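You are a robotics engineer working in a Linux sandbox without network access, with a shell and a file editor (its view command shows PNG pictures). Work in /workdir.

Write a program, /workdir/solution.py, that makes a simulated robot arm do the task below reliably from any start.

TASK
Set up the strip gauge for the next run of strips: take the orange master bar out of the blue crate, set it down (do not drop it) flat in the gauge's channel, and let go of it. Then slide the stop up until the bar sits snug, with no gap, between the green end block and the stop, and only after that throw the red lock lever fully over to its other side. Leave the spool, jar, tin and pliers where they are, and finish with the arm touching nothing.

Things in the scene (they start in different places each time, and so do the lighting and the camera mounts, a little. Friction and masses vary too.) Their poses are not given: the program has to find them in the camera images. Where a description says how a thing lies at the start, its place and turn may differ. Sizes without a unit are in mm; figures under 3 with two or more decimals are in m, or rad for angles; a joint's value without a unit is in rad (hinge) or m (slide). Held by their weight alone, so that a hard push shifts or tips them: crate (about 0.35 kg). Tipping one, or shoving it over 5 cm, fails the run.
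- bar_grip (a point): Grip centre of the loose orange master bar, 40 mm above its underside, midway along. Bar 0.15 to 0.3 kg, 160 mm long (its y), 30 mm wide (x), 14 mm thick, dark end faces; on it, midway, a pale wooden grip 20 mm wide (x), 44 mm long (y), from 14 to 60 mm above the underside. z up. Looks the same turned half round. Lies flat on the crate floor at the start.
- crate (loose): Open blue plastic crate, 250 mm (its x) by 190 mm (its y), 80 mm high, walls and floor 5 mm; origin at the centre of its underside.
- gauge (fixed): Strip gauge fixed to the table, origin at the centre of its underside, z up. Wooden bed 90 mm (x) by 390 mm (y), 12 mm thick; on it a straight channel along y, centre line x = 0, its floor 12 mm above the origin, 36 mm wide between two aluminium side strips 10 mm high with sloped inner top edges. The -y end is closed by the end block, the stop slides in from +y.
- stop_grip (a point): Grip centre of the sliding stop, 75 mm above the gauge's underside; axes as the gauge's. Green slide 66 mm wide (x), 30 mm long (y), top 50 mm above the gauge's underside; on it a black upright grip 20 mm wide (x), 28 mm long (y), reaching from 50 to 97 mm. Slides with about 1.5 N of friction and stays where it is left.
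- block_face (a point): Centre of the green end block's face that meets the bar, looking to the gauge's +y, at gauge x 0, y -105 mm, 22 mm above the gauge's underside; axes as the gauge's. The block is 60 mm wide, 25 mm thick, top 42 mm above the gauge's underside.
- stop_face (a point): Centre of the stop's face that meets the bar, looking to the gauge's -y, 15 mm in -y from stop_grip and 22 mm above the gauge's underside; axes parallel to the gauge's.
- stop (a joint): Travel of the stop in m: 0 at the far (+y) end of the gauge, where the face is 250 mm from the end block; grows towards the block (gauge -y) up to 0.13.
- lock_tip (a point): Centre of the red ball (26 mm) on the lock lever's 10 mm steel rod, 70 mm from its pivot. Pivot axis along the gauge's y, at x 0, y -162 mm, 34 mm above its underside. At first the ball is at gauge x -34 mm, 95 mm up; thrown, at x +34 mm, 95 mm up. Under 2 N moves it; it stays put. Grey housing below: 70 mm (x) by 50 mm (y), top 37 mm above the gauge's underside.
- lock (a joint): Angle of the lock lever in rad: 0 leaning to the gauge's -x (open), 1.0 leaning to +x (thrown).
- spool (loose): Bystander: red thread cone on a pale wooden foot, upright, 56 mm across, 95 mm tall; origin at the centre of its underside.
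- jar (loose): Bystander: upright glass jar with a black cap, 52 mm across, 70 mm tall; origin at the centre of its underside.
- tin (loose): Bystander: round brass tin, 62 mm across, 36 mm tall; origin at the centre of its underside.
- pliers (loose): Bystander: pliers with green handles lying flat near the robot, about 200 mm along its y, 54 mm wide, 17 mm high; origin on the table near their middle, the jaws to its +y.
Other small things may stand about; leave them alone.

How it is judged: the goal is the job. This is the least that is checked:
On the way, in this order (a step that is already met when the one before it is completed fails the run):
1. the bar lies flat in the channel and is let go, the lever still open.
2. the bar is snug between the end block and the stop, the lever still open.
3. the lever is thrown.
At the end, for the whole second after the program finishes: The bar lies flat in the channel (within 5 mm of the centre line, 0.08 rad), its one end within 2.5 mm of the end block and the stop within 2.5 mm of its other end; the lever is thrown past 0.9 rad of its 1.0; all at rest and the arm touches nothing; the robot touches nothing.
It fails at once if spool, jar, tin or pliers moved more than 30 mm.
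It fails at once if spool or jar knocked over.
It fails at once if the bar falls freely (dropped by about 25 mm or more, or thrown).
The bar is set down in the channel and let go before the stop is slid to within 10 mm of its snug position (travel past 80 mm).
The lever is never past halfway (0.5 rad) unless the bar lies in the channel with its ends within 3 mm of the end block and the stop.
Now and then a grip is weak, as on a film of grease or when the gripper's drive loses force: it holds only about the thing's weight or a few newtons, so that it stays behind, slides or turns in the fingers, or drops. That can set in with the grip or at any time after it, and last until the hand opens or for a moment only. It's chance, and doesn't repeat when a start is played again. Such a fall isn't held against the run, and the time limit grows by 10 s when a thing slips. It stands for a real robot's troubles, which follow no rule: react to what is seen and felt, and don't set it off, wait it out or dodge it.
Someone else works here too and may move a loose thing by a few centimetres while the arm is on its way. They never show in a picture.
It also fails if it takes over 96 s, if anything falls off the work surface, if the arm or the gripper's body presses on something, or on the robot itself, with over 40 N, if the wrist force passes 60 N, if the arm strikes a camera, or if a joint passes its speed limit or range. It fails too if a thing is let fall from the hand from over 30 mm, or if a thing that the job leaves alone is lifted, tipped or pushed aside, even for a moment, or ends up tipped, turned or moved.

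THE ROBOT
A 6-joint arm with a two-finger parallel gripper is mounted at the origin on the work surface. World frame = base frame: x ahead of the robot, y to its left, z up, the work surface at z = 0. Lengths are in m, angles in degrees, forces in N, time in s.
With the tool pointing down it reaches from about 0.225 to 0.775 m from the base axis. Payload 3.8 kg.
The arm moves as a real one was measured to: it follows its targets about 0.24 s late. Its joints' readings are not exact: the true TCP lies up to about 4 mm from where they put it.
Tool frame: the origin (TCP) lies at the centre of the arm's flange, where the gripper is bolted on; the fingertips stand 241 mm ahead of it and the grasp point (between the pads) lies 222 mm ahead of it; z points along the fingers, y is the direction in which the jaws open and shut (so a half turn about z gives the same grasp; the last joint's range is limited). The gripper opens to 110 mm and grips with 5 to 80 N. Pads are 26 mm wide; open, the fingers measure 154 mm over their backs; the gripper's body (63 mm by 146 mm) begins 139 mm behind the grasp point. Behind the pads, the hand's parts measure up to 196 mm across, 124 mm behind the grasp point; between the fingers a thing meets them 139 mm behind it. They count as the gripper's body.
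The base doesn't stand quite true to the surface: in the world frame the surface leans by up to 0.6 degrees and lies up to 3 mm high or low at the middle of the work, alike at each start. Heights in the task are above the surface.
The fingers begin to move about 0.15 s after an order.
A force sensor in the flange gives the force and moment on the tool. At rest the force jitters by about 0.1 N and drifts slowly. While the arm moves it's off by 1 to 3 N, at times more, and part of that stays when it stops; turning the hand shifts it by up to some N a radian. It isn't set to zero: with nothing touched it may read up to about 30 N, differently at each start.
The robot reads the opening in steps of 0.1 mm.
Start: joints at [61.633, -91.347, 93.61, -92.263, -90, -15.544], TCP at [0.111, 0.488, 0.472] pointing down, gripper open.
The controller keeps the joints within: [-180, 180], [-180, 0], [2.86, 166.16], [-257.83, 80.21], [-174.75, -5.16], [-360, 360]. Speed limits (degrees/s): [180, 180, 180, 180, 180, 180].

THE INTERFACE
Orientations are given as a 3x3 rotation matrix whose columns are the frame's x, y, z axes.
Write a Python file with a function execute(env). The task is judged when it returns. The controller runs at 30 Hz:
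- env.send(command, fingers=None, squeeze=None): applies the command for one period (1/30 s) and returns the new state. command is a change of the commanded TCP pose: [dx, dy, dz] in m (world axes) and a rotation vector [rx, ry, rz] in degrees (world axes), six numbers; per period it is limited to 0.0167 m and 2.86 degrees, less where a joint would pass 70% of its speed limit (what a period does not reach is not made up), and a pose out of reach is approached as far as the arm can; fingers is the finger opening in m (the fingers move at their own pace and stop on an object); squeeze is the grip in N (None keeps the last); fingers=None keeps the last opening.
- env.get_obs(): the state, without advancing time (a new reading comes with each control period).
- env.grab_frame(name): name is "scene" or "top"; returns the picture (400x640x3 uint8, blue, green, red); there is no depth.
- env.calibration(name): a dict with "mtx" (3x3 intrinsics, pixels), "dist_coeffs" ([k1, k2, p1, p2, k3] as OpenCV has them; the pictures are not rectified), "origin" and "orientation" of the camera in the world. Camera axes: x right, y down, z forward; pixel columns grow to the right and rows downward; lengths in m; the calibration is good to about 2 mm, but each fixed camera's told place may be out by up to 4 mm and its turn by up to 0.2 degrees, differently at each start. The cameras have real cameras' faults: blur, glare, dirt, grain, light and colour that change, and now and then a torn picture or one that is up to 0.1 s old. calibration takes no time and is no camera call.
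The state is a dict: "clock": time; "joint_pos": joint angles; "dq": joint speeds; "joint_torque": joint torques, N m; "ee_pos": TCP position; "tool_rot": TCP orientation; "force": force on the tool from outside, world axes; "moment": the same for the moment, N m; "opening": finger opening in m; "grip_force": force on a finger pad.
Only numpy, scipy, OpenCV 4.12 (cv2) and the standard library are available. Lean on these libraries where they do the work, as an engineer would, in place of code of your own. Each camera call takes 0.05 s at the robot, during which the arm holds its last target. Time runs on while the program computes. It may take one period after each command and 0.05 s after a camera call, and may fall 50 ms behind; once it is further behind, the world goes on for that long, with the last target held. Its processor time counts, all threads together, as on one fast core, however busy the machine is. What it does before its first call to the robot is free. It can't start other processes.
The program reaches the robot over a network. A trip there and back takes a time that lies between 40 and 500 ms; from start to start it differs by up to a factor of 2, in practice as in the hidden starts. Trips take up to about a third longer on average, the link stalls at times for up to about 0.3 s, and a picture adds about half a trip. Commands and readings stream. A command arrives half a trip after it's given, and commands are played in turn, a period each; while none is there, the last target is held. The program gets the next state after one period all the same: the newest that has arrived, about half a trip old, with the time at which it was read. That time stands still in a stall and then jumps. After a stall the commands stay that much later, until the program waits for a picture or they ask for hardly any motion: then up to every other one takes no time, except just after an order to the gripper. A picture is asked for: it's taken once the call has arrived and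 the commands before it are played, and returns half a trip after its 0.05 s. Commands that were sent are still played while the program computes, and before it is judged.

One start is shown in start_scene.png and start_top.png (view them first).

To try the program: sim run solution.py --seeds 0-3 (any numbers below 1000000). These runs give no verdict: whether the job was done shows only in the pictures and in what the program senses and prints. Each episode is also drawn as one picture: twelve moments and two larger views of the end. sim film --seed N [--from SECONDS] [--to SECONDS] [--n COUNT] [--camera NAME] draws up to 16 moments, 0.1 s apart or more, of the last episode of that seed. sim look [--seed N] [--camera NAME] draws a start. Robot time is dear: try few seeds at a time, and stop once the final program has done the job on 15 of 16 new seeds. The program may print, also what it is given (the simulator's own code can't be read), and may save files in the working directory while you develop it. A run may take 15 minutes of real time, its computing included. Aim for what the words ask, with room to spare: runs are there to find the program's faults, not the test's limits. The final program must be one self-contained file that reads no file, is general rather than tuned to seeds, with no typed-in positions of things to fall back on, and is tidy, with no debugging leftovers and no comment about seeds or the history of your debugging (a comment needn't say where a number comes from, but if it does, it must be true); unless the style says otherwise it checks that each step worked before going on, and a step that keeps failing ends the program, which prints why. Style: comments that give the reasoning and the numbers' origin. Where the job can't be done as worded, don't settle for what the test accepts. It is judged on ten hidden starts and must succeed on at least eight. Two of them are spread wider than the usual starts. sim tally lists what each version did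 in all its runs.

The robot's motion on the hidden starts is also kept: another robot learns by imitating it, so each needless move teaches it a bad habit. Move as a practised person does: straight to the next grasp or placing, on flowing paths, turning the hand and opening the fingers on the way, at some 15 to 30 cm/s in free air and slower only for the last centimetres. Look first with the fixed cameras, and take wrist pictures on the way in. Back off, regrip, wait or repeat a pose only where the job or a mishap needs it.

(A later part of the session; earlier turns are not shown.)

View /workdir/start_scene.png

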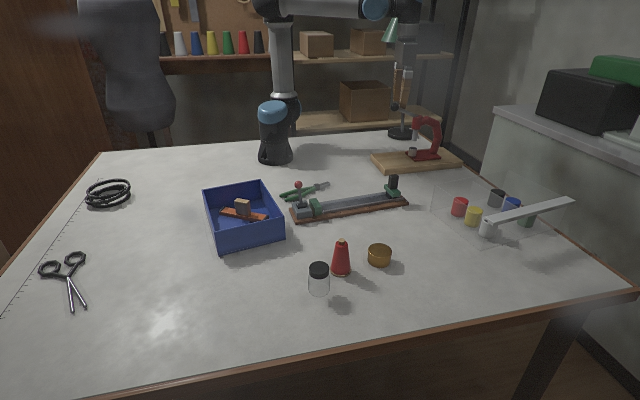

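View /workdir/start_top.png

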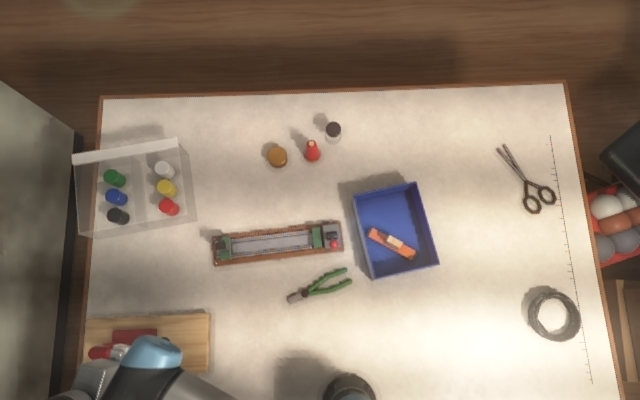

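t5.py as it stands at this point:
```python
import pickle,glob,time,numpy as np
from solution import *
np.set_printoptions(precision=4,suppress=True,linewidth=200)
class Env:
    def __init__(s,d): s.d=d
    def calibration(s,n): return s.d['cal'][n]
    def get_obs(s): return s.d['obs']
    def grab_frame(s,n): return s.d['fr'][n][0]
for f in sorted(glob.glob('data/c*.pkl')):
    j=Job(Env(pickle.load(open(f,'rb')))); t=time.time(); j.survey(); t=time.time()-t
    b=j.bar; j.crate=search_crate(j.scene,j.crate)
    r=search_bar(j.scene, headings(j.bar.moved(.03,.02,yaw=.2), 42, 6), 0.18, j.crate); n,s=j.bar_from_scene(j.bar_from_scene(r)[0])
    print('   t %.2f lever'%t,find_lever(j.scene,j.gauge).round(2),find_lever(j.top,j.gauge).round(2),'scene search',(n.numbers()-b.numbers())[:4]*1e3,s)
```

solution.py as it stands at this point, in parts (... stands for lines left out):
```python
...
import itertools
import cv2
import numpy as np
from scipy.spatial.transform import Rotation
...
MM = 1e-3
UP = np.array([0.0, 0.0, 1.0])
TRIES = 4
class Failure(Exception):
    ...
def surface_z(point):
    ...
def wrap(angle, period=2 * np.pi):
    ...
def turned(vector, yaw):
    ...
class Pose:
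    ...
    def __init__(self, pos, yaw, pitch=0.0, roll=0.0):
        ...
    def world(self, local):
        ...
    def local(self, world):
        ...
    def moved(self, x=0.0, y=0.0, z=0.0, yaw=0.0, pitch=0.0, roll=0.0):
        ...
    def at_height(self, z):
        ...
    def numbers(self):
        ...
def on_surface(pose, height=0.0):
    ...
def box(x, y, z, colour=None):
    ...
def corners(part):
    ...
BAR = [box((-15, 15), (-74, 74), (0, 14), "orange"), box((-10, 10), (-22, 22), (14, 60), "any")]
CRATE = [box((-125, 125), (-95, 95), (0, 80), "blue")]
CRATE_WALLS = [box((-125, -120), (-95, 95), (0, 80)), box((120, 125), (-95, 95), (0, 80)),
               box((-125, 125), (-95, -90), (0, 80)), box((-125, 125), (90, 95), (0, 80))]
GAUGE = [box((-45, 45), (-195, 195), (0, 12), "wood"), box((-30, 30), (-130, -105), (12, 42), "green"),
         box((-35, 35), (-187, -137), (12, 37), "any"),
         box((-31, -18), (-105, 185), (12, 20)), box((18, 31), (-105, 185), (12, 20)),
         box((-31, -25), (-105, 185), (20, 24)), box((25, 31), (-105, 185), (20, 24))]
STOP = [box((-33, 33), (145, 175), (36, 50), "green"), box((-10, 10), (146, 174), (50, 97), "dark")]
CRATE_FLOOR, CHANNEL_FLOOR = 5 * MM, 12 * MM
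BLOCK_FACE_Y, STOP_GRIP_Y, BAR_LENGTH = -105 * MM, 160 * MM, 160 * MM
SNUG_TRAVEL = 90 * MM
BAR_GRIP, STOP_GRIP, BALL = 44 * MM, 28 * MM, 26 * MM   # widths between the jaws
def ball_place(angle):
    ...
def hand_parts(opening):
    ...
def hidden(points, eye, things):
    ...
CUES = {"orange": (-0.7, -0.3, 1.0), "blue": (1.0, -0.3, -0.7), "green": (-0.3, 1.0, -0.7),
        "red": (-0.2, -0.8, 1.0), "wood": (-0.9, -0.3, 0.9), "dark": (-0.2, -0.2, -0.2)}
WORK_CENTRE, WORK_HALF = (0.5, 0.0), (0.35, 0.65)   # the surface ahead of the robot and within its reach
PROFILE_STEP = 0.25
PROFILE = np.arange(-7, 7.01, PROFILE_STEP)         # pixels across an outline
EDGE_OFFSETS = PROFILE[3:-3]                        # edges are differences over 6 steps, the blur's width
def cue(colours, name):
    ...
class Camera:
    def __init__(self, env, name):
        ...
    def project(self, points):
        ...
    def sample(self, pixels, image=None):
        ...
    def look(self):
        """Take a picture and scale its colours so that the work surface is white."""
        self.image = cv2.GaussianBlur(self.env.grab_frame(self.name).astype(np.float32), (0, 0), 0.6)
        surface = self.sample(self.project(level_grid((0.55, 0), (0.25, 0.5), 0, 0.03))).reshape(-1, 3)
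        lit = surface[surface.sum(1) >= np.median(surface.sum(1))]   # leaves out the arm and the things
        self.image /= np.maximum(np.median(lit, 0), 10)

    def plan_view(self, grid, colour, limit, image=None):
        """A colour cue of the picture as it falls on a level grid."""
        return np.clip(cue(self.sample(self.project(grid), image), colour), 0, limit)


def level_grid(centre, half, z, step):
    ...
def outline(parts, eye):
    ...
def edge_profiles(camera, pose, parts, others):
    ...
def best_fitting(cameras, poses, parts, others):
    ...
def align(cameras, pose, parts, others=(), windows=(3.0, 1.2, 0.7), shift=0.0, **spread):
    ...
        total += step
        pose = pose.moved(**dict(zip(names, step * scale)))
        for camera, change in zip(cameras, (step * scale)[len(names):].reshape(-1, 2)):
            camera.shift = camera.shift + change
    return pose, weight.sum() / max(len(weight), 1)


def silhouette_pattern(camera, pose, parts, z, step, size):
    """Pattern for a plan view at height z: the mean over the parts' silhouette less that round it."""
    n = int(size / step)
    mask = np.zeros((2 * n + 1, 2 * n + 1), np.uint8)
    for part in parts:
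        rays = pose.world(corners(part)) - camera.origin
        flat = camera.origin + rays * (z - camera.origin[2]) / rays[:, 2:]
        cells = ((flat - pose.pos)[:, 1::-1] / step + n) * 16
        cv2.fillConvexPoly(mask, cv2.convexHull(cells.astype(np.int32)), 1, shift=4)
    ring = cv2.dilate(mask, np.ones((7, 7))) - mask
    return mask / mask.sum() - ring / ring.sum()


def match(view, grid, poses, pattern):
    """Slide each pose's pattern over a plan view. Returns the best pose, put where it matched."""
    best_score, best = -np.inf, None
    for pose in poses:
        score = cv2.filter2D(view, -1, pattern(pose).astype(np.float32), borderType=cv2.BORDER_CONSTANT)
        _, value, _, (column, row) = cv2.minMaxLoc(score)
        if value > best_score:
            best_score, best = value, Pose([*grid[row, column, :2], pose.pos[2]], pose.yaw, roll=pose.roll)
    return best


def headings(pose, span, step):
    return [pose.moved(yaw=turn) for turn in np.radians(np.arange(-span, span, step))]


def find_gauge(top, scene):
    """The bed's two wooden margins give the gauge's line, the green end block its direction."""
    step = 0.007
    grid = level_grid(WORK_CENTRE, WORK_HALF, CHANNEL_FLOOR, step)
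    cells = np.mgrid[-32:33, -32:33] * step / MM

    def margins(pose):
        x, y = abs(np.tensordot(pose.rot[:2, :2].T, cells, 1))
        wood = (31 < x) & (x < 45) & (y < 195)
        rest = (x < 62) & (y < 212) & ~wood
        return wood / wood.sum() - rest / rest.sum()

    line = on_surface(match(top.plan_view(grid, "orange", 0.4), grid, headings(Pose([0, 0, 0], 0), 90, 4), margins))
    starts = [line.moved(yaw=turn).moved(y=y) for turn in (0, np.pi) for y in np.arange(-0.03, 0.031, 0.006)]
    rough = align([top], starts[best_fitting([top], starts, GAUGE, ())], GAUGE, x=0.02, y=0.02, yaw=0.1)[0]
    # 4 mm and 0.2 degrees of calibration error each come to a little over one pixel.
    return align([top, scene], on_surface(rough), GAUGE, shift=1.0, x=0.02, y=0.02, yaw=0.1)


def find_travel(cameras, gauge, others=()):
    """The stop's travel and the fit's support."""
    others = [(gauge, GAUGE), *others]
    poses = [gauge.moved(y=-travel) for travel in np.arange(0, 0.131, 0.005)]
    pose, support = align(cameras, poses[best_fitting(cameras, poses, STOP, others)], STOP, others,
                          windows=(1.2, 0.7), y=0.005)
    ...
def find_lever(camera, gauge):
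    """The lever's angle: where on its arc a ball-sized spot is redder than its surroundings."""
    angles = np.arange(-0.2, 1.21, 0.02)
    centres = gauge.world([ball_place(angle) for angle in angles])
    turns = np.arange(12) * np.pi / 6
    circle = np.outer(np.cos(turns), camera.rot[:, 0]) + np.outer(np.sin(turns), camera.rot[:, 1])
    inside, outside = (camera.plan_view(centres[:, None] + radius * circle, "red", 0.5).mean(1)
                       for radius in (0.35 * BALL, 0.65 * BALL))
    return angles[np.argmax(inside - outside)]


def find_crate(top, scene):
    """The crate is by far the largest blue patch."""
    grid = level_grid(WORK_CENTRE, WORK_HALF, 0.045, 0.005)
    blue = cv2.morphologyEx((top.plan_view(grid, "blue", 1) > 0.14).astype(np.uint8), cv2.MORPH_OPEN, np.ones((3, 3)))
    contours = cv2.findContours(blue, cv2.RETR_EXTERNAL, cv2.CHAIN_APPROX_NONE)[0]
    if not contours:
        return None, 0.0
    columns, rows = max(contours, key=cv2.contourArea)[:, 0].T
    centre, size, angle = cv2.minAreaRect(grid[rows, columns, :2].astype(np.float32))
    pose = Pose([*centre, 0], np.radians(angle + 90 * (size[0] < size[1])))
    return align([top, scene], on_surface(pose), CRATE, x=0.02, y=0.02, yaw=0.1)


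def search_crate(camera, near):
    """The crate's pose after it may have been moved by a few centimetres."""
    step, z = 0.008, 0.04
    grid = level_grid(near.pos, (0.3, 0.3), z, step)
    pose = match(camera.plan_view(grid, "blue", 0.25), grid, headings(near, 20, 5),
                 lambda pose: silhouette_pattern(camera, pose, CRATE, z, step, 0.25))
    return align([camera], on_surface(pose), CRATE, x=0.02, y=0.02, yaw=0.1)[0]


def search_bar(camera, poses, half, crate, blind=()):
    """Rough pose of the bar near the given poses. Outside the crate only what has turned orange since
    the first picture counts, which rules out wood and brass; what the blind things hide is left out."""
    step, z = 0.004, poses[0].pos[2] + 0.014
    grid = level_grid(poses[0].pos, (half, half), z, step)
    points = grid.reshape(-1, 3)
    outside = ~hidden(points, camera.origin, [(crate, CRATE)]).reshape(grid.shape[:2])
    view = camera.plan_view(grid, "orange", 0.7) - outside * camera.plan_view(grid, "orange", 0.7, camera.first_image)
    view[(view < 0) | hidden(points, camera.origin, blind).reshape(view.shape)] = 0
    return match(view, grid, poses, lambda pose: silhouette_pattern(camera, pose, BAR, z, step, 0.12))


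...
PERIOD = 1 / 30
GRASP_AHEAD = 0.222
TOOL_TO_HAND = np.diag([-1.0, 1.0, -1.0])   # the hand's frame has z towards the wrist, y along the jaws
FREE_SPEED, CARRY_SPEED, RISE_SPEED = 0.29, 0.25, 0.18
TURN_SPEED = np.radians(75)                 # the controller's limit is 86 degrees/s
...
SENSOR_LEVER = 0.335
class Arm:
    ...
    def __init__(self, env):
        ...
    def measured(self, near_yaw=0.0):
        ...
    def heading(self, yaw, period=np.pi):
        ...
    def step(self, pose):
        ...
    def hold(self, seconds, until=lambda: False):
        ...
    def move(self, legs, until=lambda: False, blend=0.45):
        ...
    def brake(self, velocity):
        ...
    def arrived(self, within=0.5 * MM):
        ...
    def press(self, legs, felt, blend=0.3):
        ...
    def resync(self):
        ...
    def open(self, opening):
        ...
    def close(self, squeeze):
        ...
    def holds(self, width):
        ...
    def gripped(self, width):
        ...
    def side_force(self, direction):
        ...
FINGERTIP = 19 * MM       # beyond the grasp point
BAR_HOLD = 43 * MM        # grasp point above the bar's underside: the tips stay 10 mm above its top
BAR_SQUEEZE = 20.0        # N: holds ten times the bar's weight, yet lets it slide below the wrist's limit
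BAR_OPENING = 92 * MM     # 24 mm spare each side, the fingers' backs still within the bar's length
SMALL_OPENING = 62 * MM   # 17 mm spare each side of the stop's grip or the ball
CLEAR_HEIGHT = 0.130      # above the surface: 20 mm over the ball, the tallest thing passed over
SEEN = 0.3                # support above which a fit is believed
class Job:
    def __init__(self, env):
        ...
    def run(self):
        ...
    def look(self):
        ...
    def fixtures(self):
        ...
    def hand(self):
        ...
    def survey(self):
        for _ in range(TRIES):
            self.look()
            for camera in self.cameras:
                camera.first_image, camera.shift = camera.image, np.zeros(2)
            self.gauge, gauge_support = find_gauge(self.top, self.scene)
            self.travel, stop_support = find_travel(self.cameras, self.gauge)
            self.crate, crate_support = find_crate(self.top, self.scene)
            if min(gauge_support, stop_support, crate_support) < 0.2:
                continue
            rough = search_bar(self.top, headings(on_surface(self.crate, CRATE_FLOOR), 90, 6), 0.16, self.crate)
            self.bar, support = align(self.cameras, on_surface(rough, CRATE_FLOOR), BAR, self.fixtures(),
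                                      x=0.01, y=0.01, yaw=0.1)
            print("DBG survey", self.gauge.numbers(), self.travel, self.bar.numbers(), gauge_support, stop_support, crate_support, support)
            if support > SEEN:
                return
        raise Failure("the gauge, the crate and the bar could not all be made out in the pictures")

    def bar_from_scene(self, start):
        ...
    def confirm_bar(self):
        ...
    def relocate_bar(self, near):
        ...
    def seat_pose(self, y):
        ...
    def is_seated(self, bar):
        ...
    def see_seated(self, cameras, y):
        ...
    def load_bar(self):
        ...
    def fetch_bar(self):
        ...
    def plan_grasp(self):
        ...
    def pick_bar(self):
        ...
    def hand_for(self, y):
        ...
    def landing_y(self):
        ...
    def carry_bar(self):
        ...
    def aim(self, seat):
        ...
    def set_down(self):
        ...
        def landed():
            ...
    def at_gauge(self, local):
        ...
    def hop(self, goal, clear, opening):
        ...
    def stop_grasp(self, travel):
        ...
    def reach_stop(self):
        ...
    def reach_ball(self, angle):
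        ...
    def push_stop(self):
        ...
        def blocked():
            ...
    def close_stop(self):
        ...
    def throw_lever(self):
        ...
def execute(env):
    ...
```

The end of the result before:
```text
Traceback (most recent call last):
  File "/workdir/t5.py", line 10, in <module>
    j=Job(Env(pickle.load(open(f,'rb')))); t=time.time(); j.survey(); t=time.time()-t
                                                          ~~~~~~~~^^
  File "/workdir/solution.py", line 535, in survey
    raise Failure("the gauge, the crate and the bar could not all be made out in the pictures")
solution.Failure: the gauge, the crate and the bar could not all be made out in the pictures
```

```bash
cd /workdir; sed -i 's/^            if min(gauge_support, stop_support, crate_support) < 0.2:/            print("DBG", gauge_support, stop_support, crate_support)\n&/' solution.py; python3 t5.py 2>&1 | head; wc -l solution.py
```

```text
DBG 0.39621047882565685 0.1969204486143013 0.531245800808134
DBG 0.3967008922289499 0.19708132186630808 0.5305149956793048
DBG 0.3967008922289499 0.19708132186630808 0.5305149956793048
DBG 0.3967008922289499 0.19708132186630808 0.5305149956793048
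Traceback (most recent call last):
  File "/workdir/t5.py", line 10, in <module>
    j=Job(Env(pickle.load(open(f,'rb')))); t=time.time(); j.survey(); t=time.time()-t
                                                          ~~~~~~~~^^
  File "/workdir/solution.py", line 536, in survey
    raise Failure("the gauge, the crate and the bar could not all be made out in the pictures")
868 solution.py
```

```bash
cd /workdir; sed -i '/print("DBG", gauge_support/d; s/if min(gauge_support, stop_support, crate_support) < 0.2:/if min(gauge_support, crate_support) < 0.2 or stop_support < 0.08:/' solution.py; python3 t5.py 2>&1
```

```text
DBG survey [ 0.6295  0.0967  0.0028 -0.1152  0.      0.    ] 0.007574964370423696 [ 0.4744 -0.2473  0.0064  1.5312  0.      0.    ] 0.39621047882565685 0.1969204486143013 0.531245800808134 0.6377738781919354
   t 0.36 lever -0.02 0.02 scene search [-42.073   -2.3861   0.      59.9634] 0.3415949106861838
DBG survey [ 0.6361  0.0831  0.0029 -0.1817  0.      0.    ] 0.012812012621430717 [ 0.5041 -0.3199  0.0066  3.4417  0.      0.    ] 0.3780529343174256 0.2034392228152984 0.32335679123407085 0.5813262867265734
   t 0.41 lever 0.04 -0.02 scene search [ 1.8867 -0.0615  0.      1.118 ] 0.6057940051378583
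DBG survey [ 0.5047  0.2017  0.002  -0.2037  0.      0.    ] 0.019980445746926992 [ 0.4286 -0.1968  0.0061  1.5546  0.      0.    ] 0.4209188668025107 0.1705178470623686 0.38200376031007977 0.5027828255107893
   t 0.34 lever -0.1 -0.04 scene search [-0.6676 -0.0275  0.     -1.0864] 0.5112660567356575
DBG survey [0.4848 0.0814 0.0018 0.1234 0.     0.    ] 0.0011046047956316278 [ 0.4801 -0.2924  0.0064  0.9699  0.      0.    ] 0.4885532232812991 0.2466596027066639 0.46145947936510506 0.6943226189446107
   t 0.33 lever 0.04 -0.0 scene search [ 3.5451  1.406   0.     28.7824] 0.78712970720124
DBG survey [0.5454 0.2049 0.0023 0.133  0.     0.    ] 0.02224693414898733 [ 0.6015 -0.1905  0.0074  4.3593  0.      0.    ] 0.47066875755332505 0.24802612112181988 0.4770263144152177 0.8338321772789065
   t 0.33 lever -0.0 0.02 scene search [ 0.5571 -0.3645  0.      4.8553] 0.9425202385399529
DBG survey [ 0.6171  0.133   0.0028 -0.1752  0.      0.    ] 0.014072147772589036 [ 0.537  -0.2182  0.0069  2.8143  0.      0.    ] 0.4942256441011989 0.21461685537234224 0.34826315573703037 0.6572972574447967
   t 0.40 lever -0.2 -0.0 scene search [2.0214 0.958  0.     1.6203] 0.791315844262633
DBG survey [0.658  0.144  0.0031 0.0577 0.     0.    ] 0.06810363992695609 [ 0.4801 -0.1126  0.0065  0.3296  0.      0.    ] 0.28358593388438336 0.2196200359565166 0.4241677909817847 0.7104637429314787
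   t 0.40 lever 1.14 0.04 scene search [1.7453 0.3017 0.     9.6056] 0.8212798044254352
DBG survey [0.4274 0.293  0.0015 0.1255 0.     0.    ] 0.006099149023373796 [ 0.5386 -0.138   0.007  -1.264   0.      0.    ] 0.4267583785719207 0.18264744206949865 0.29176758978103035 0.5872852382388227
   t 0.43 lever 0.02 -0.0 scene search [ 0.6068  0.6583  0.     -3.4815] 0.5896810125367856
DBG survey [ 0.5078  0.1408  0.002  -0.0701  0.      0.    ] 0.01633433144494374 [ 0.4053 -0.2152  0.0059 -1.3386  0.      0.    ] 0.3800689816040666 0.1804556626639207 0.4355557810372749 0.5061150873349433
   t 0.41 lever -0.16 -0.02 scene search [-17.057   -3.5626   0.      -2.4124] 0.3671210011399064
DBG survey [ 0.5037  0.2422  0.002  -0.0209  0.      0.    ] 0.03903683628190869 [ 0.534  -0.2473  0.0069  1.6015  0.      0.    ] 0.31842760889561295 0.19572484210947613 0.37931612811310117 0.4994725768423466
   t 0.37 lever 1.08 -0.2 scene search [-19.7655  -0.3096   0.      23.2988] 0.40438748731146656
Traceback (most recent call last):
  File "/workdir/t5.py", line 10, in <module>
    j=Job(Env(pickle.load(open(f,'rb')))); t=time.time(); j.survey(); t=time.time()-t
                                                          ~~~~~~~~^^
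  File "/workdir/solution.py", line 535, in survey
    raise Failure("the gauge, the crate and the bar could not all be made out in the pictures")
solution.Failure: the gauge, the crate and the bar could not all be made out in the pictures
```

```bash
cd /workdir; python3 - <<'E'
s=open('solution.py').read()
def rep(a,b):
    global s
    assert s.count(a)==1,(s.count(a),a)
    s=s.replace(a,b)
def between(a,b,new):
    global s
    i=s.index(a); j=s.index(b,i); s=s[:i]+new+s[j:]
between('def match(','def headings','''def match(view, grid, poses, pattern):
    """Slide each pose's pattern over a plan view. Returns the best pose, put where it matched."""
    best_score, best = -np.inf, None
    for pose in poses:
        template = pattern(pose).astype(np.float32)
        padded = cv2.copyMakeBorder(view.astype(np.float32), *[len(template) // 2] * 4, cv2.BORDER_CONSTANT)
        _, score, _, (column, row) = cv2.minMaxLoc(cv2.matchTemplate(padded, template, cv2.TM_CCORR))
        if score > best_score:
            best_score, best = score, Pose([*grid[row, column, :2], pose.pos[2]], pose.yaw, roll=pose.roll)
    return best


''')
between('def find_gauge','    # 4 mm and 0.2','''def find_gauge(top, scene):
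    """The bed's two wooden margins give the gauge's line, the green end block its direction."""
    step = 0.007
    grid = level_grid(WORK_CENTRE, WORK_HALF, 0.015, step)
    cells = np.mgrid[-32:33, -32:33] * step / MM

    def pattern(pose):
        x, y = np.tensordot(pose.rot[:2, :2].T, cells, 1)

        def area(half_x, half_y, centre_y=0):
            return (abs(x) < half_x) & (abs(y - centre_y) < half_y)

        return np.dstack([contrast(area(45, 195) & ~area(31, 195), area(62, 212)),
                          0.5 * contrast(area(30, 13, -118), area(44, 27, -118))])

    view = np.dstack([top.plan_view(grid, "orange").clip(0, 0.4), top.plan_view(grid, "green").clip(0, 0.25)])
    rough = on_surface(match(view, grid, headings(Pose([0, 0, 0], 0), 180, 4), pattern))
    starts = [rough.moved(y=y) for y in np.arange(-0.03, 0.031, 0.005)]
    rough = align([top], starts[best_fitting([top], starts, GAUGE, ())], GAUGE, x=0.02, y=0.02, yaw=0.1)[0]
''')
rep('''def silhouette_pattern(camera, pose, parts, z, step, size):
    """Pattern for a plan view at height z: the mean over the parts' silhouette less that round it."""''',
'''def contrast(inside, around):
    """Pattern that takes the mean over inside less the mean over the rest of around."""
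    rest = around & ~inside
    return inside / inside.sum() - rest / rest.sum()


def silhouette_pattern(camera, pose, parts, z, step, size):
    """Pattern for a plan view at height z: the parts' silhouette against a ring round it."""''')
rep('''    ring = cv2.dilate(mask, np.ones((7, 7))) - mask
    return mask / mask.sum() - ring / ring.sum()''','''    return contrast(mask > 0, cv2.dilate(mask, np.ones((7, 7))) > 0)''')
rep('''colour, limit, image=None):''','''colour, image=None):''')
rep('''np.clip(cue(self.sample(self.project(grid), image), colour), 0, limit)''','''cue(self.sample(self.project(grid), image), colour)''')
rep('"red", 0.5).mean(1)','"red").clip(0, 0.5).mean(1)')
rep('np.arange(-0.2, 1.21, 0.02)','np.arange(0, 1.11, 0.02)')
rep('"blue", 1) >','"blue") >')
rep('"blue", 0.25),','"blue").clip(0, 0.25),')
between('def search_bar','# -----','''def search_bar(camera, poses, half, crate, others=()):
    """Rough pose of the bar within half of the given poses' place."""
    step, z = 0.004, poses[0].pos[2] + 0.014
    grid = level_grid(poses[0].pos, (half, half), z, step)

    def behind(things):
        return hidden(grid.reshape(-1, 3), camera.origin, things).reshape(grid.shape[:2])

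    # In the crate all that is not blue is bar. Outside it only what has turned orange since the first
    # picture counts, which rules out wood and brass. What is hidden counts neither way.
    orange, at_first = camera.plan_view(grid, "orange"), camera.plan_view(grid, "orange", camera.first_image)
    view = np.where(behind([(crate, CRATE)]), orange + 0.25, orange - at_first.clip(0)).clip(0, 0.5)
    view[behind([(crate, CRATE_WALLS), *others])] = 0.2
    return match(view, grid, poses, lambda pose: silhouette_pattern(camera, pose, BAR, z, step, 0.12))


''')
open('solution.py','w').write(s)
E
python3 t5.py
```

```text
DBG survey [ 0.6295  0.0967  0.0028 -0.1152  0.      0.    ] 0.0075753563221637454 [ 0.4744 -0.2473  0.0064  1.5313  0.      0.    ] 0.3962313582548852 0.19683640029885197 0.5311948946582006 0.6376996445900567
   t 0.72 lever 0.0 0.02 scene search [-1.5371 -0.3999  0.      4.8188] 0.595045178853683
DBG survey [ 0.6361  0.0831  0.0029 -0.1817  0.      0.    ] 0.01281261805142799 [ 0.5041 -0.3199  0.0066  3.4417  0.      0.    ] 0.3780653872930882 0.203372220144128 0.3234425152855473 0.5813565088132367
   t 0.49 lever 0.04 0.0 scene search [ 1.8896 -0.0606  0.      1.108 ] 0.6056756894165495
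DBG survey [ 0.5047  0.2017  0.002  -0.2037  0.      0.    ] 0.019980625076781035 [ 0.4286 -0.1968  0.0061  1.5546  0.      0.    ] 0.42091856003695866 0.17052822981208027 0.38202614631743065 0.5027760937156316
   t 0.62 lever 0.04 0.0 scene search [-0.1329 -0.0195  0.     -1.4639] 0.5106011777220898
DBG survey [0.4848 0.0814 0.0018 0.1234 0.     0.    ] 0.0011039159253618323 [ 0.4801 -0.2924  0.0064  0.9699  0.      0.    ] 0.48849986505480003 0.24665872297679484 0.46150651962733164 0.694239372761284
   t 0.70 lever 0.04 0.0 scene search [ 2.9259  1.2499  0.     -1.3973] 0.7952155714082834
DBG survey [0.5454 0.2049 0.0023 0.133  0.     0.    ] 0.022249885620451226 [ 0.6015 -0.1905  0.0074  4.3593  0.      0.    ] 0.47066764677421913 0.24801480565416534 0.4769656329179791 0.8339409966101285
   t 0.63 lever 0.0 0.02 scene search [ 0.6663 -0.3731  0.      2.7303] 0.943183005967241
DBG survey [ 0.6171  0.133   0.0028 -0.1752  0.      0.    ] 0.014072413746239541 [ 0.537  -0.2182  0.0069  2.8143  0.      0.    ] 0.4941837505678212 0.21463703157940262 0.34826924988411034 0.6572999575069185
   t 0.45 lever 0.1 0.0 scene search [ 2.0111  0.9767  0.     14.2162] 0.7894917693169542
DBG survey [0.6595 0.0904 0.0031 0.0595 0.     0.    ] 0.013673432114408818 [ 0.4784 -0.1124  0.0066  0.3288  0.      0.    ] 0.40483096398946844 0.2237220303518321 0.43650464501446934 0.7207928948950965
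   t 0.47 lever 0.02 0.02 scene search [ 0.7467  0.205   0.     -7.2818] 0.8234390134184856
DBG survey [0.4274 0.293  0.0015 0.1255 0.     0.    ] 0.006097767456847739 [ 0.5385 -0.138   0.0069 -1.264   0.      0.    ] 0.42672393049858787 0.18265000992792976 0.291768673880054 0.5860237755434099
   t 0.48 lever 0.02 0.0 scene search [ 0.4671  0.6022  0.     -3.3484] 0.5833286894946733
DBG survey [ 0.5078  0.1408  0.002  -0.07    0.      0.    ] 0.016334555875634555 [ 0.4054 -0.2152  0.0059 -1.3387  0.      0.    ] 0.3800318927446692 0.18044860985910743 0.43556893108613115 0.5061272587165966
   t 0.73 lever 0.08 0.0 scene search [2.7342 0.5497 0.     3.2035] 0.4397220351136179
DBG survey [ 0.503   0.2078  0.002  -0.0206  0.      0.    ] 0.005817059587124655 [ 0.5341 -0.2481  0.0068 -1.5318  0.      0.    ] 0.40558181875090643 0.21320614793915707 0.38922032985464283 0.5516218291645387
   t 0.62 lever 0.0 0.0 scene search [0.4693 0.0993 0.     9.4721] 0.5050043251512589
DBG survey [0.6157 0.1767 0.0028 0.1384 0.     0.    ] 0.027962113473139042 [ 0.6628 -0.2047  0.0078  0.9785  0.      0.    ] 0.3974040307457318 0.2022271324921714 0.47127537799465147 0.7410603737513383
   t 0.70 lever 0.0 0.0 scene search [ 0.8511 -0.2609  0.      0.5137] 0.6980372889367409
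DBG survey [ 0.5143  0.1062  0.002  -0.0823  0.      0.    ] 0.012142750503205462 [ 0.6624 -0.2604  0.0078  2.6793  0.      0.    ] 0.4015686320605008 0.20010939832724423 0.5663124589577182 0.787386448193529
   t 0.71 lever 0.0 0.02 scene search [0.6125 0.1121 0.     3.6673] 0.8672818771953518
```

```bash
cd /workdir; cat > rundev.sh <<'E'
(cat solution.py; echo 'np.set_printoptions(precision=3,suppress=True,linewidth=200)'; cat ${2:-/dev/null} logwrap.py) > dev.py; sim run dev.py --seeds $1 | grep -v 'drawn, pic'
E
bash rundev.sh 6-9
```

```text
seed 6: ran (28.8 s, 0.41 s of it while the program computed)
  peaks (forces smoothed over 0.04 s; joint_speed as a share of its limit): {'wrist_N': 20.06, 'joint_speed': 0.31}
  printed:
    DBG survey [ 0.503  0.208  0.002 -0.021  0.     0.   ] 0.005817059587124655 [ 0.534 -0.248  0.007 -1.532  0.     0.   ] 0.40558181875090643 0.21320614793915707 0.38922032985464283 0.5516218291645387
    DBG seated [  40.42  -455.228    4.856] -1.5111969516886035 0.0 0.0
    DBG confirm [ 0.107  0.014  0.    -0.573  0.     0.   ] 0.5068022957615586 0.46686805057255953
    The bar slipped out of the fingers.
    DBG confirm [1.293 0.233 0.    1.917 0.    0.   ] 0.46686805057255953 0.4284093856701237
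    DBG aim [-0.    -0.583 -0.255] 0.4785486165203506
    DBG aim2 [-1.305  0.052  0.   ]
    DBG land 0.2832005126778142 [-0.347 -0.172  4.09 ]
    DBG support 0.5023348379415421
    DBG seated [  0.106 -18.782  11.456] -0.00019599371639067442 -0.0007860070295843829 0.008966375268454388
    DBG snug True 2.1966810765601266 0.027351999999999998 0.052050051198395994
    DBG support 0.4761655678117183
    DBG seated [ -0.25  -25.589  11.055] 0.001555976672071413 0.0017042254218283008 0.08486503327069853
    DBG travel 90.1361498714988
    DBG lever 5.296630634351047
    DBG angle 1.0
    Done: the bar is snug in the gauge and the lever is thrown.
    log 0.2876
seed 7: ran (26.07 s, 0.42 s of it while the program computed)
  peaks (forces smoothed over 0.04 s; joint_speed as a share of its limit): {'wrist_N': 19.87, 'joint_speed': 0.32}
  printed:
    DBG survey [ 0.629  0.097  0.003 -0.115  0.     0.   ] 0.0075753563221637454 [ 0.474 -0.247  0.006  1.531  0.     0.   ] 0.3962313582548852 0.19683640029885197 0.5311948946582006 0.6376996445900567
    DBG seated [-114.523 -359.541    3.584] -1.4951146276983422 0.0 0.0
    DBG confirm [-0.013  0.     0.    -0.38   0.     0.   ] 0.5946495450968973 0.5847289425542124
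    DBG aim [-0.    -0.891  0.05 ] 0.6825453408734364
    DBG aim2 [-1.483 -0.529  0.   ]
    DBG land 0.32025298032176824 [-0.888 -0.178  4.49 ]
    DBG support 0.6365708456622539
    DBG seated [  0.088 -16.919  11.228] -0.00047770309897843255 -0.0018429410716074447 -0.015334847390845192
    DBG snug True 1.1858762727431176 0.027351999999999998 -0.5286078136345375
    DBG support 0.47182881105010754
    DBG seated [  0.003 -25.122  11.538] -0.00017797674257113982 -0.0037117759553252816 0.010546080545670038
    DBG travel 90.2743911139976
    DBG lever 5.9657484403126615
    DBG angle 1.0
    Done: the bar is snug in the gauge and the lever is thrown.
    log 0.2480
seed 8: ran (25.64 s, 0.42 s of it while the program computed)
  peaks (forces smoothed over 0.04 s; joint_speed as a share of its limit): {'wrist_N': 20.64, 'joint_speed': 0.32}
  printed:
    DBG survey [0.427 0.293 0.001 0.126 0.    0.   ] 0.006097767456847739 [ 0.538 -0.138  0.007 -1.264  0.     0.   ] 0.42672393049858787 0.18265000992792976 0.291768673880054 0.5860237755434099
    DBG seated [  56.244 -441.497    5.438] -1.3894988431348452 0.0 0.0
    DBG confirm [ 0.095 -0.059  0.    -1.978  0.     0.   ] 0.5913214078994947 0.5734797971942841
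    DBG aim [ 0.002 -2.658 -3.401] 0.5825491990918362
    DBG aim2 [ 2.205 -4.428  0.   ]
    DBG land 0.31150442534160633 [-1.17  -0.039  4.645]
    DBG support 0.5980290410343733
    DBG seated [  0.27  -14.154  11.074] 0.00023986588341373682 0.0010175199412629642 0.0086156748330861
    DBG snug True -2.439790752012222 0.027247999999999998 -4.428080422887293
    DBG support 0.5234945617820129
    DBG seated [ -0.726 -25.892  11.204] 0.0006858103995661669 -0.005792592366291248 -0.026828737746404284
    DBG travel 90.74315247615097
    DBG lever 5.656502855938324
    DBG angle 1.0
    Done: the bar is snug in the gauge and the lever is thrown.
    log 0.2816
seed 9: ran (25.57 s, 0.53 s of it while the program computed)
  peaks (forces smoothed over 0.04 s; joint_speed as a share of its limit): {'wrist_N': 20.18, 'joint_speed': 0.35}
  printed:
    DBG survey [0.485 0.081 0.002 0.123 0.    0.   ] 0.0011039159253618323 [ 0.48  -0.292  0.006  0.97   0.     0.   ] 0.48849986505480003 0.24665872297679484 0.46150651962733164 0.694239372761284
    DBG seated [ -50.653 -370.313    4.646] 0.8465335072056108 0.0 0.0
    DBG confirm [-0.067  0.004  0.    -0.895  0.     0.   ] 0.8031259050971603 0.7873538200461333
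    DBG aim [ 0.     1.489 -3.657] 0.6514198672190574
    DBG aim2 [2.308 0.408 0.   ]
    DBG land 0.14174807352268504 [-1.354 -0.659  4.439]
    DBG support 0.6729848105734375
    DBG seated [  0.14  -16.79   10.755] -7.183961665968575e-05 -0.0001264266259053749 0.0004917383526267906
    DBG snug True 0.8482098957138248 0.027247999999999998 0.4084193329258504
    DBG support 0.4782261230935302
    DBG seated [ -0.283 -25.147  10.429] 0.00038460525451822214 -0.001368600520269202 -0.016697563532515405
    DBG travel 91.08200214150892
    DBG lever 5.50037286899834
    DBG angle 1.0
    Done: the bar is snug in the gauge and the lever is thrown.
    log 0.2586
4 run
```

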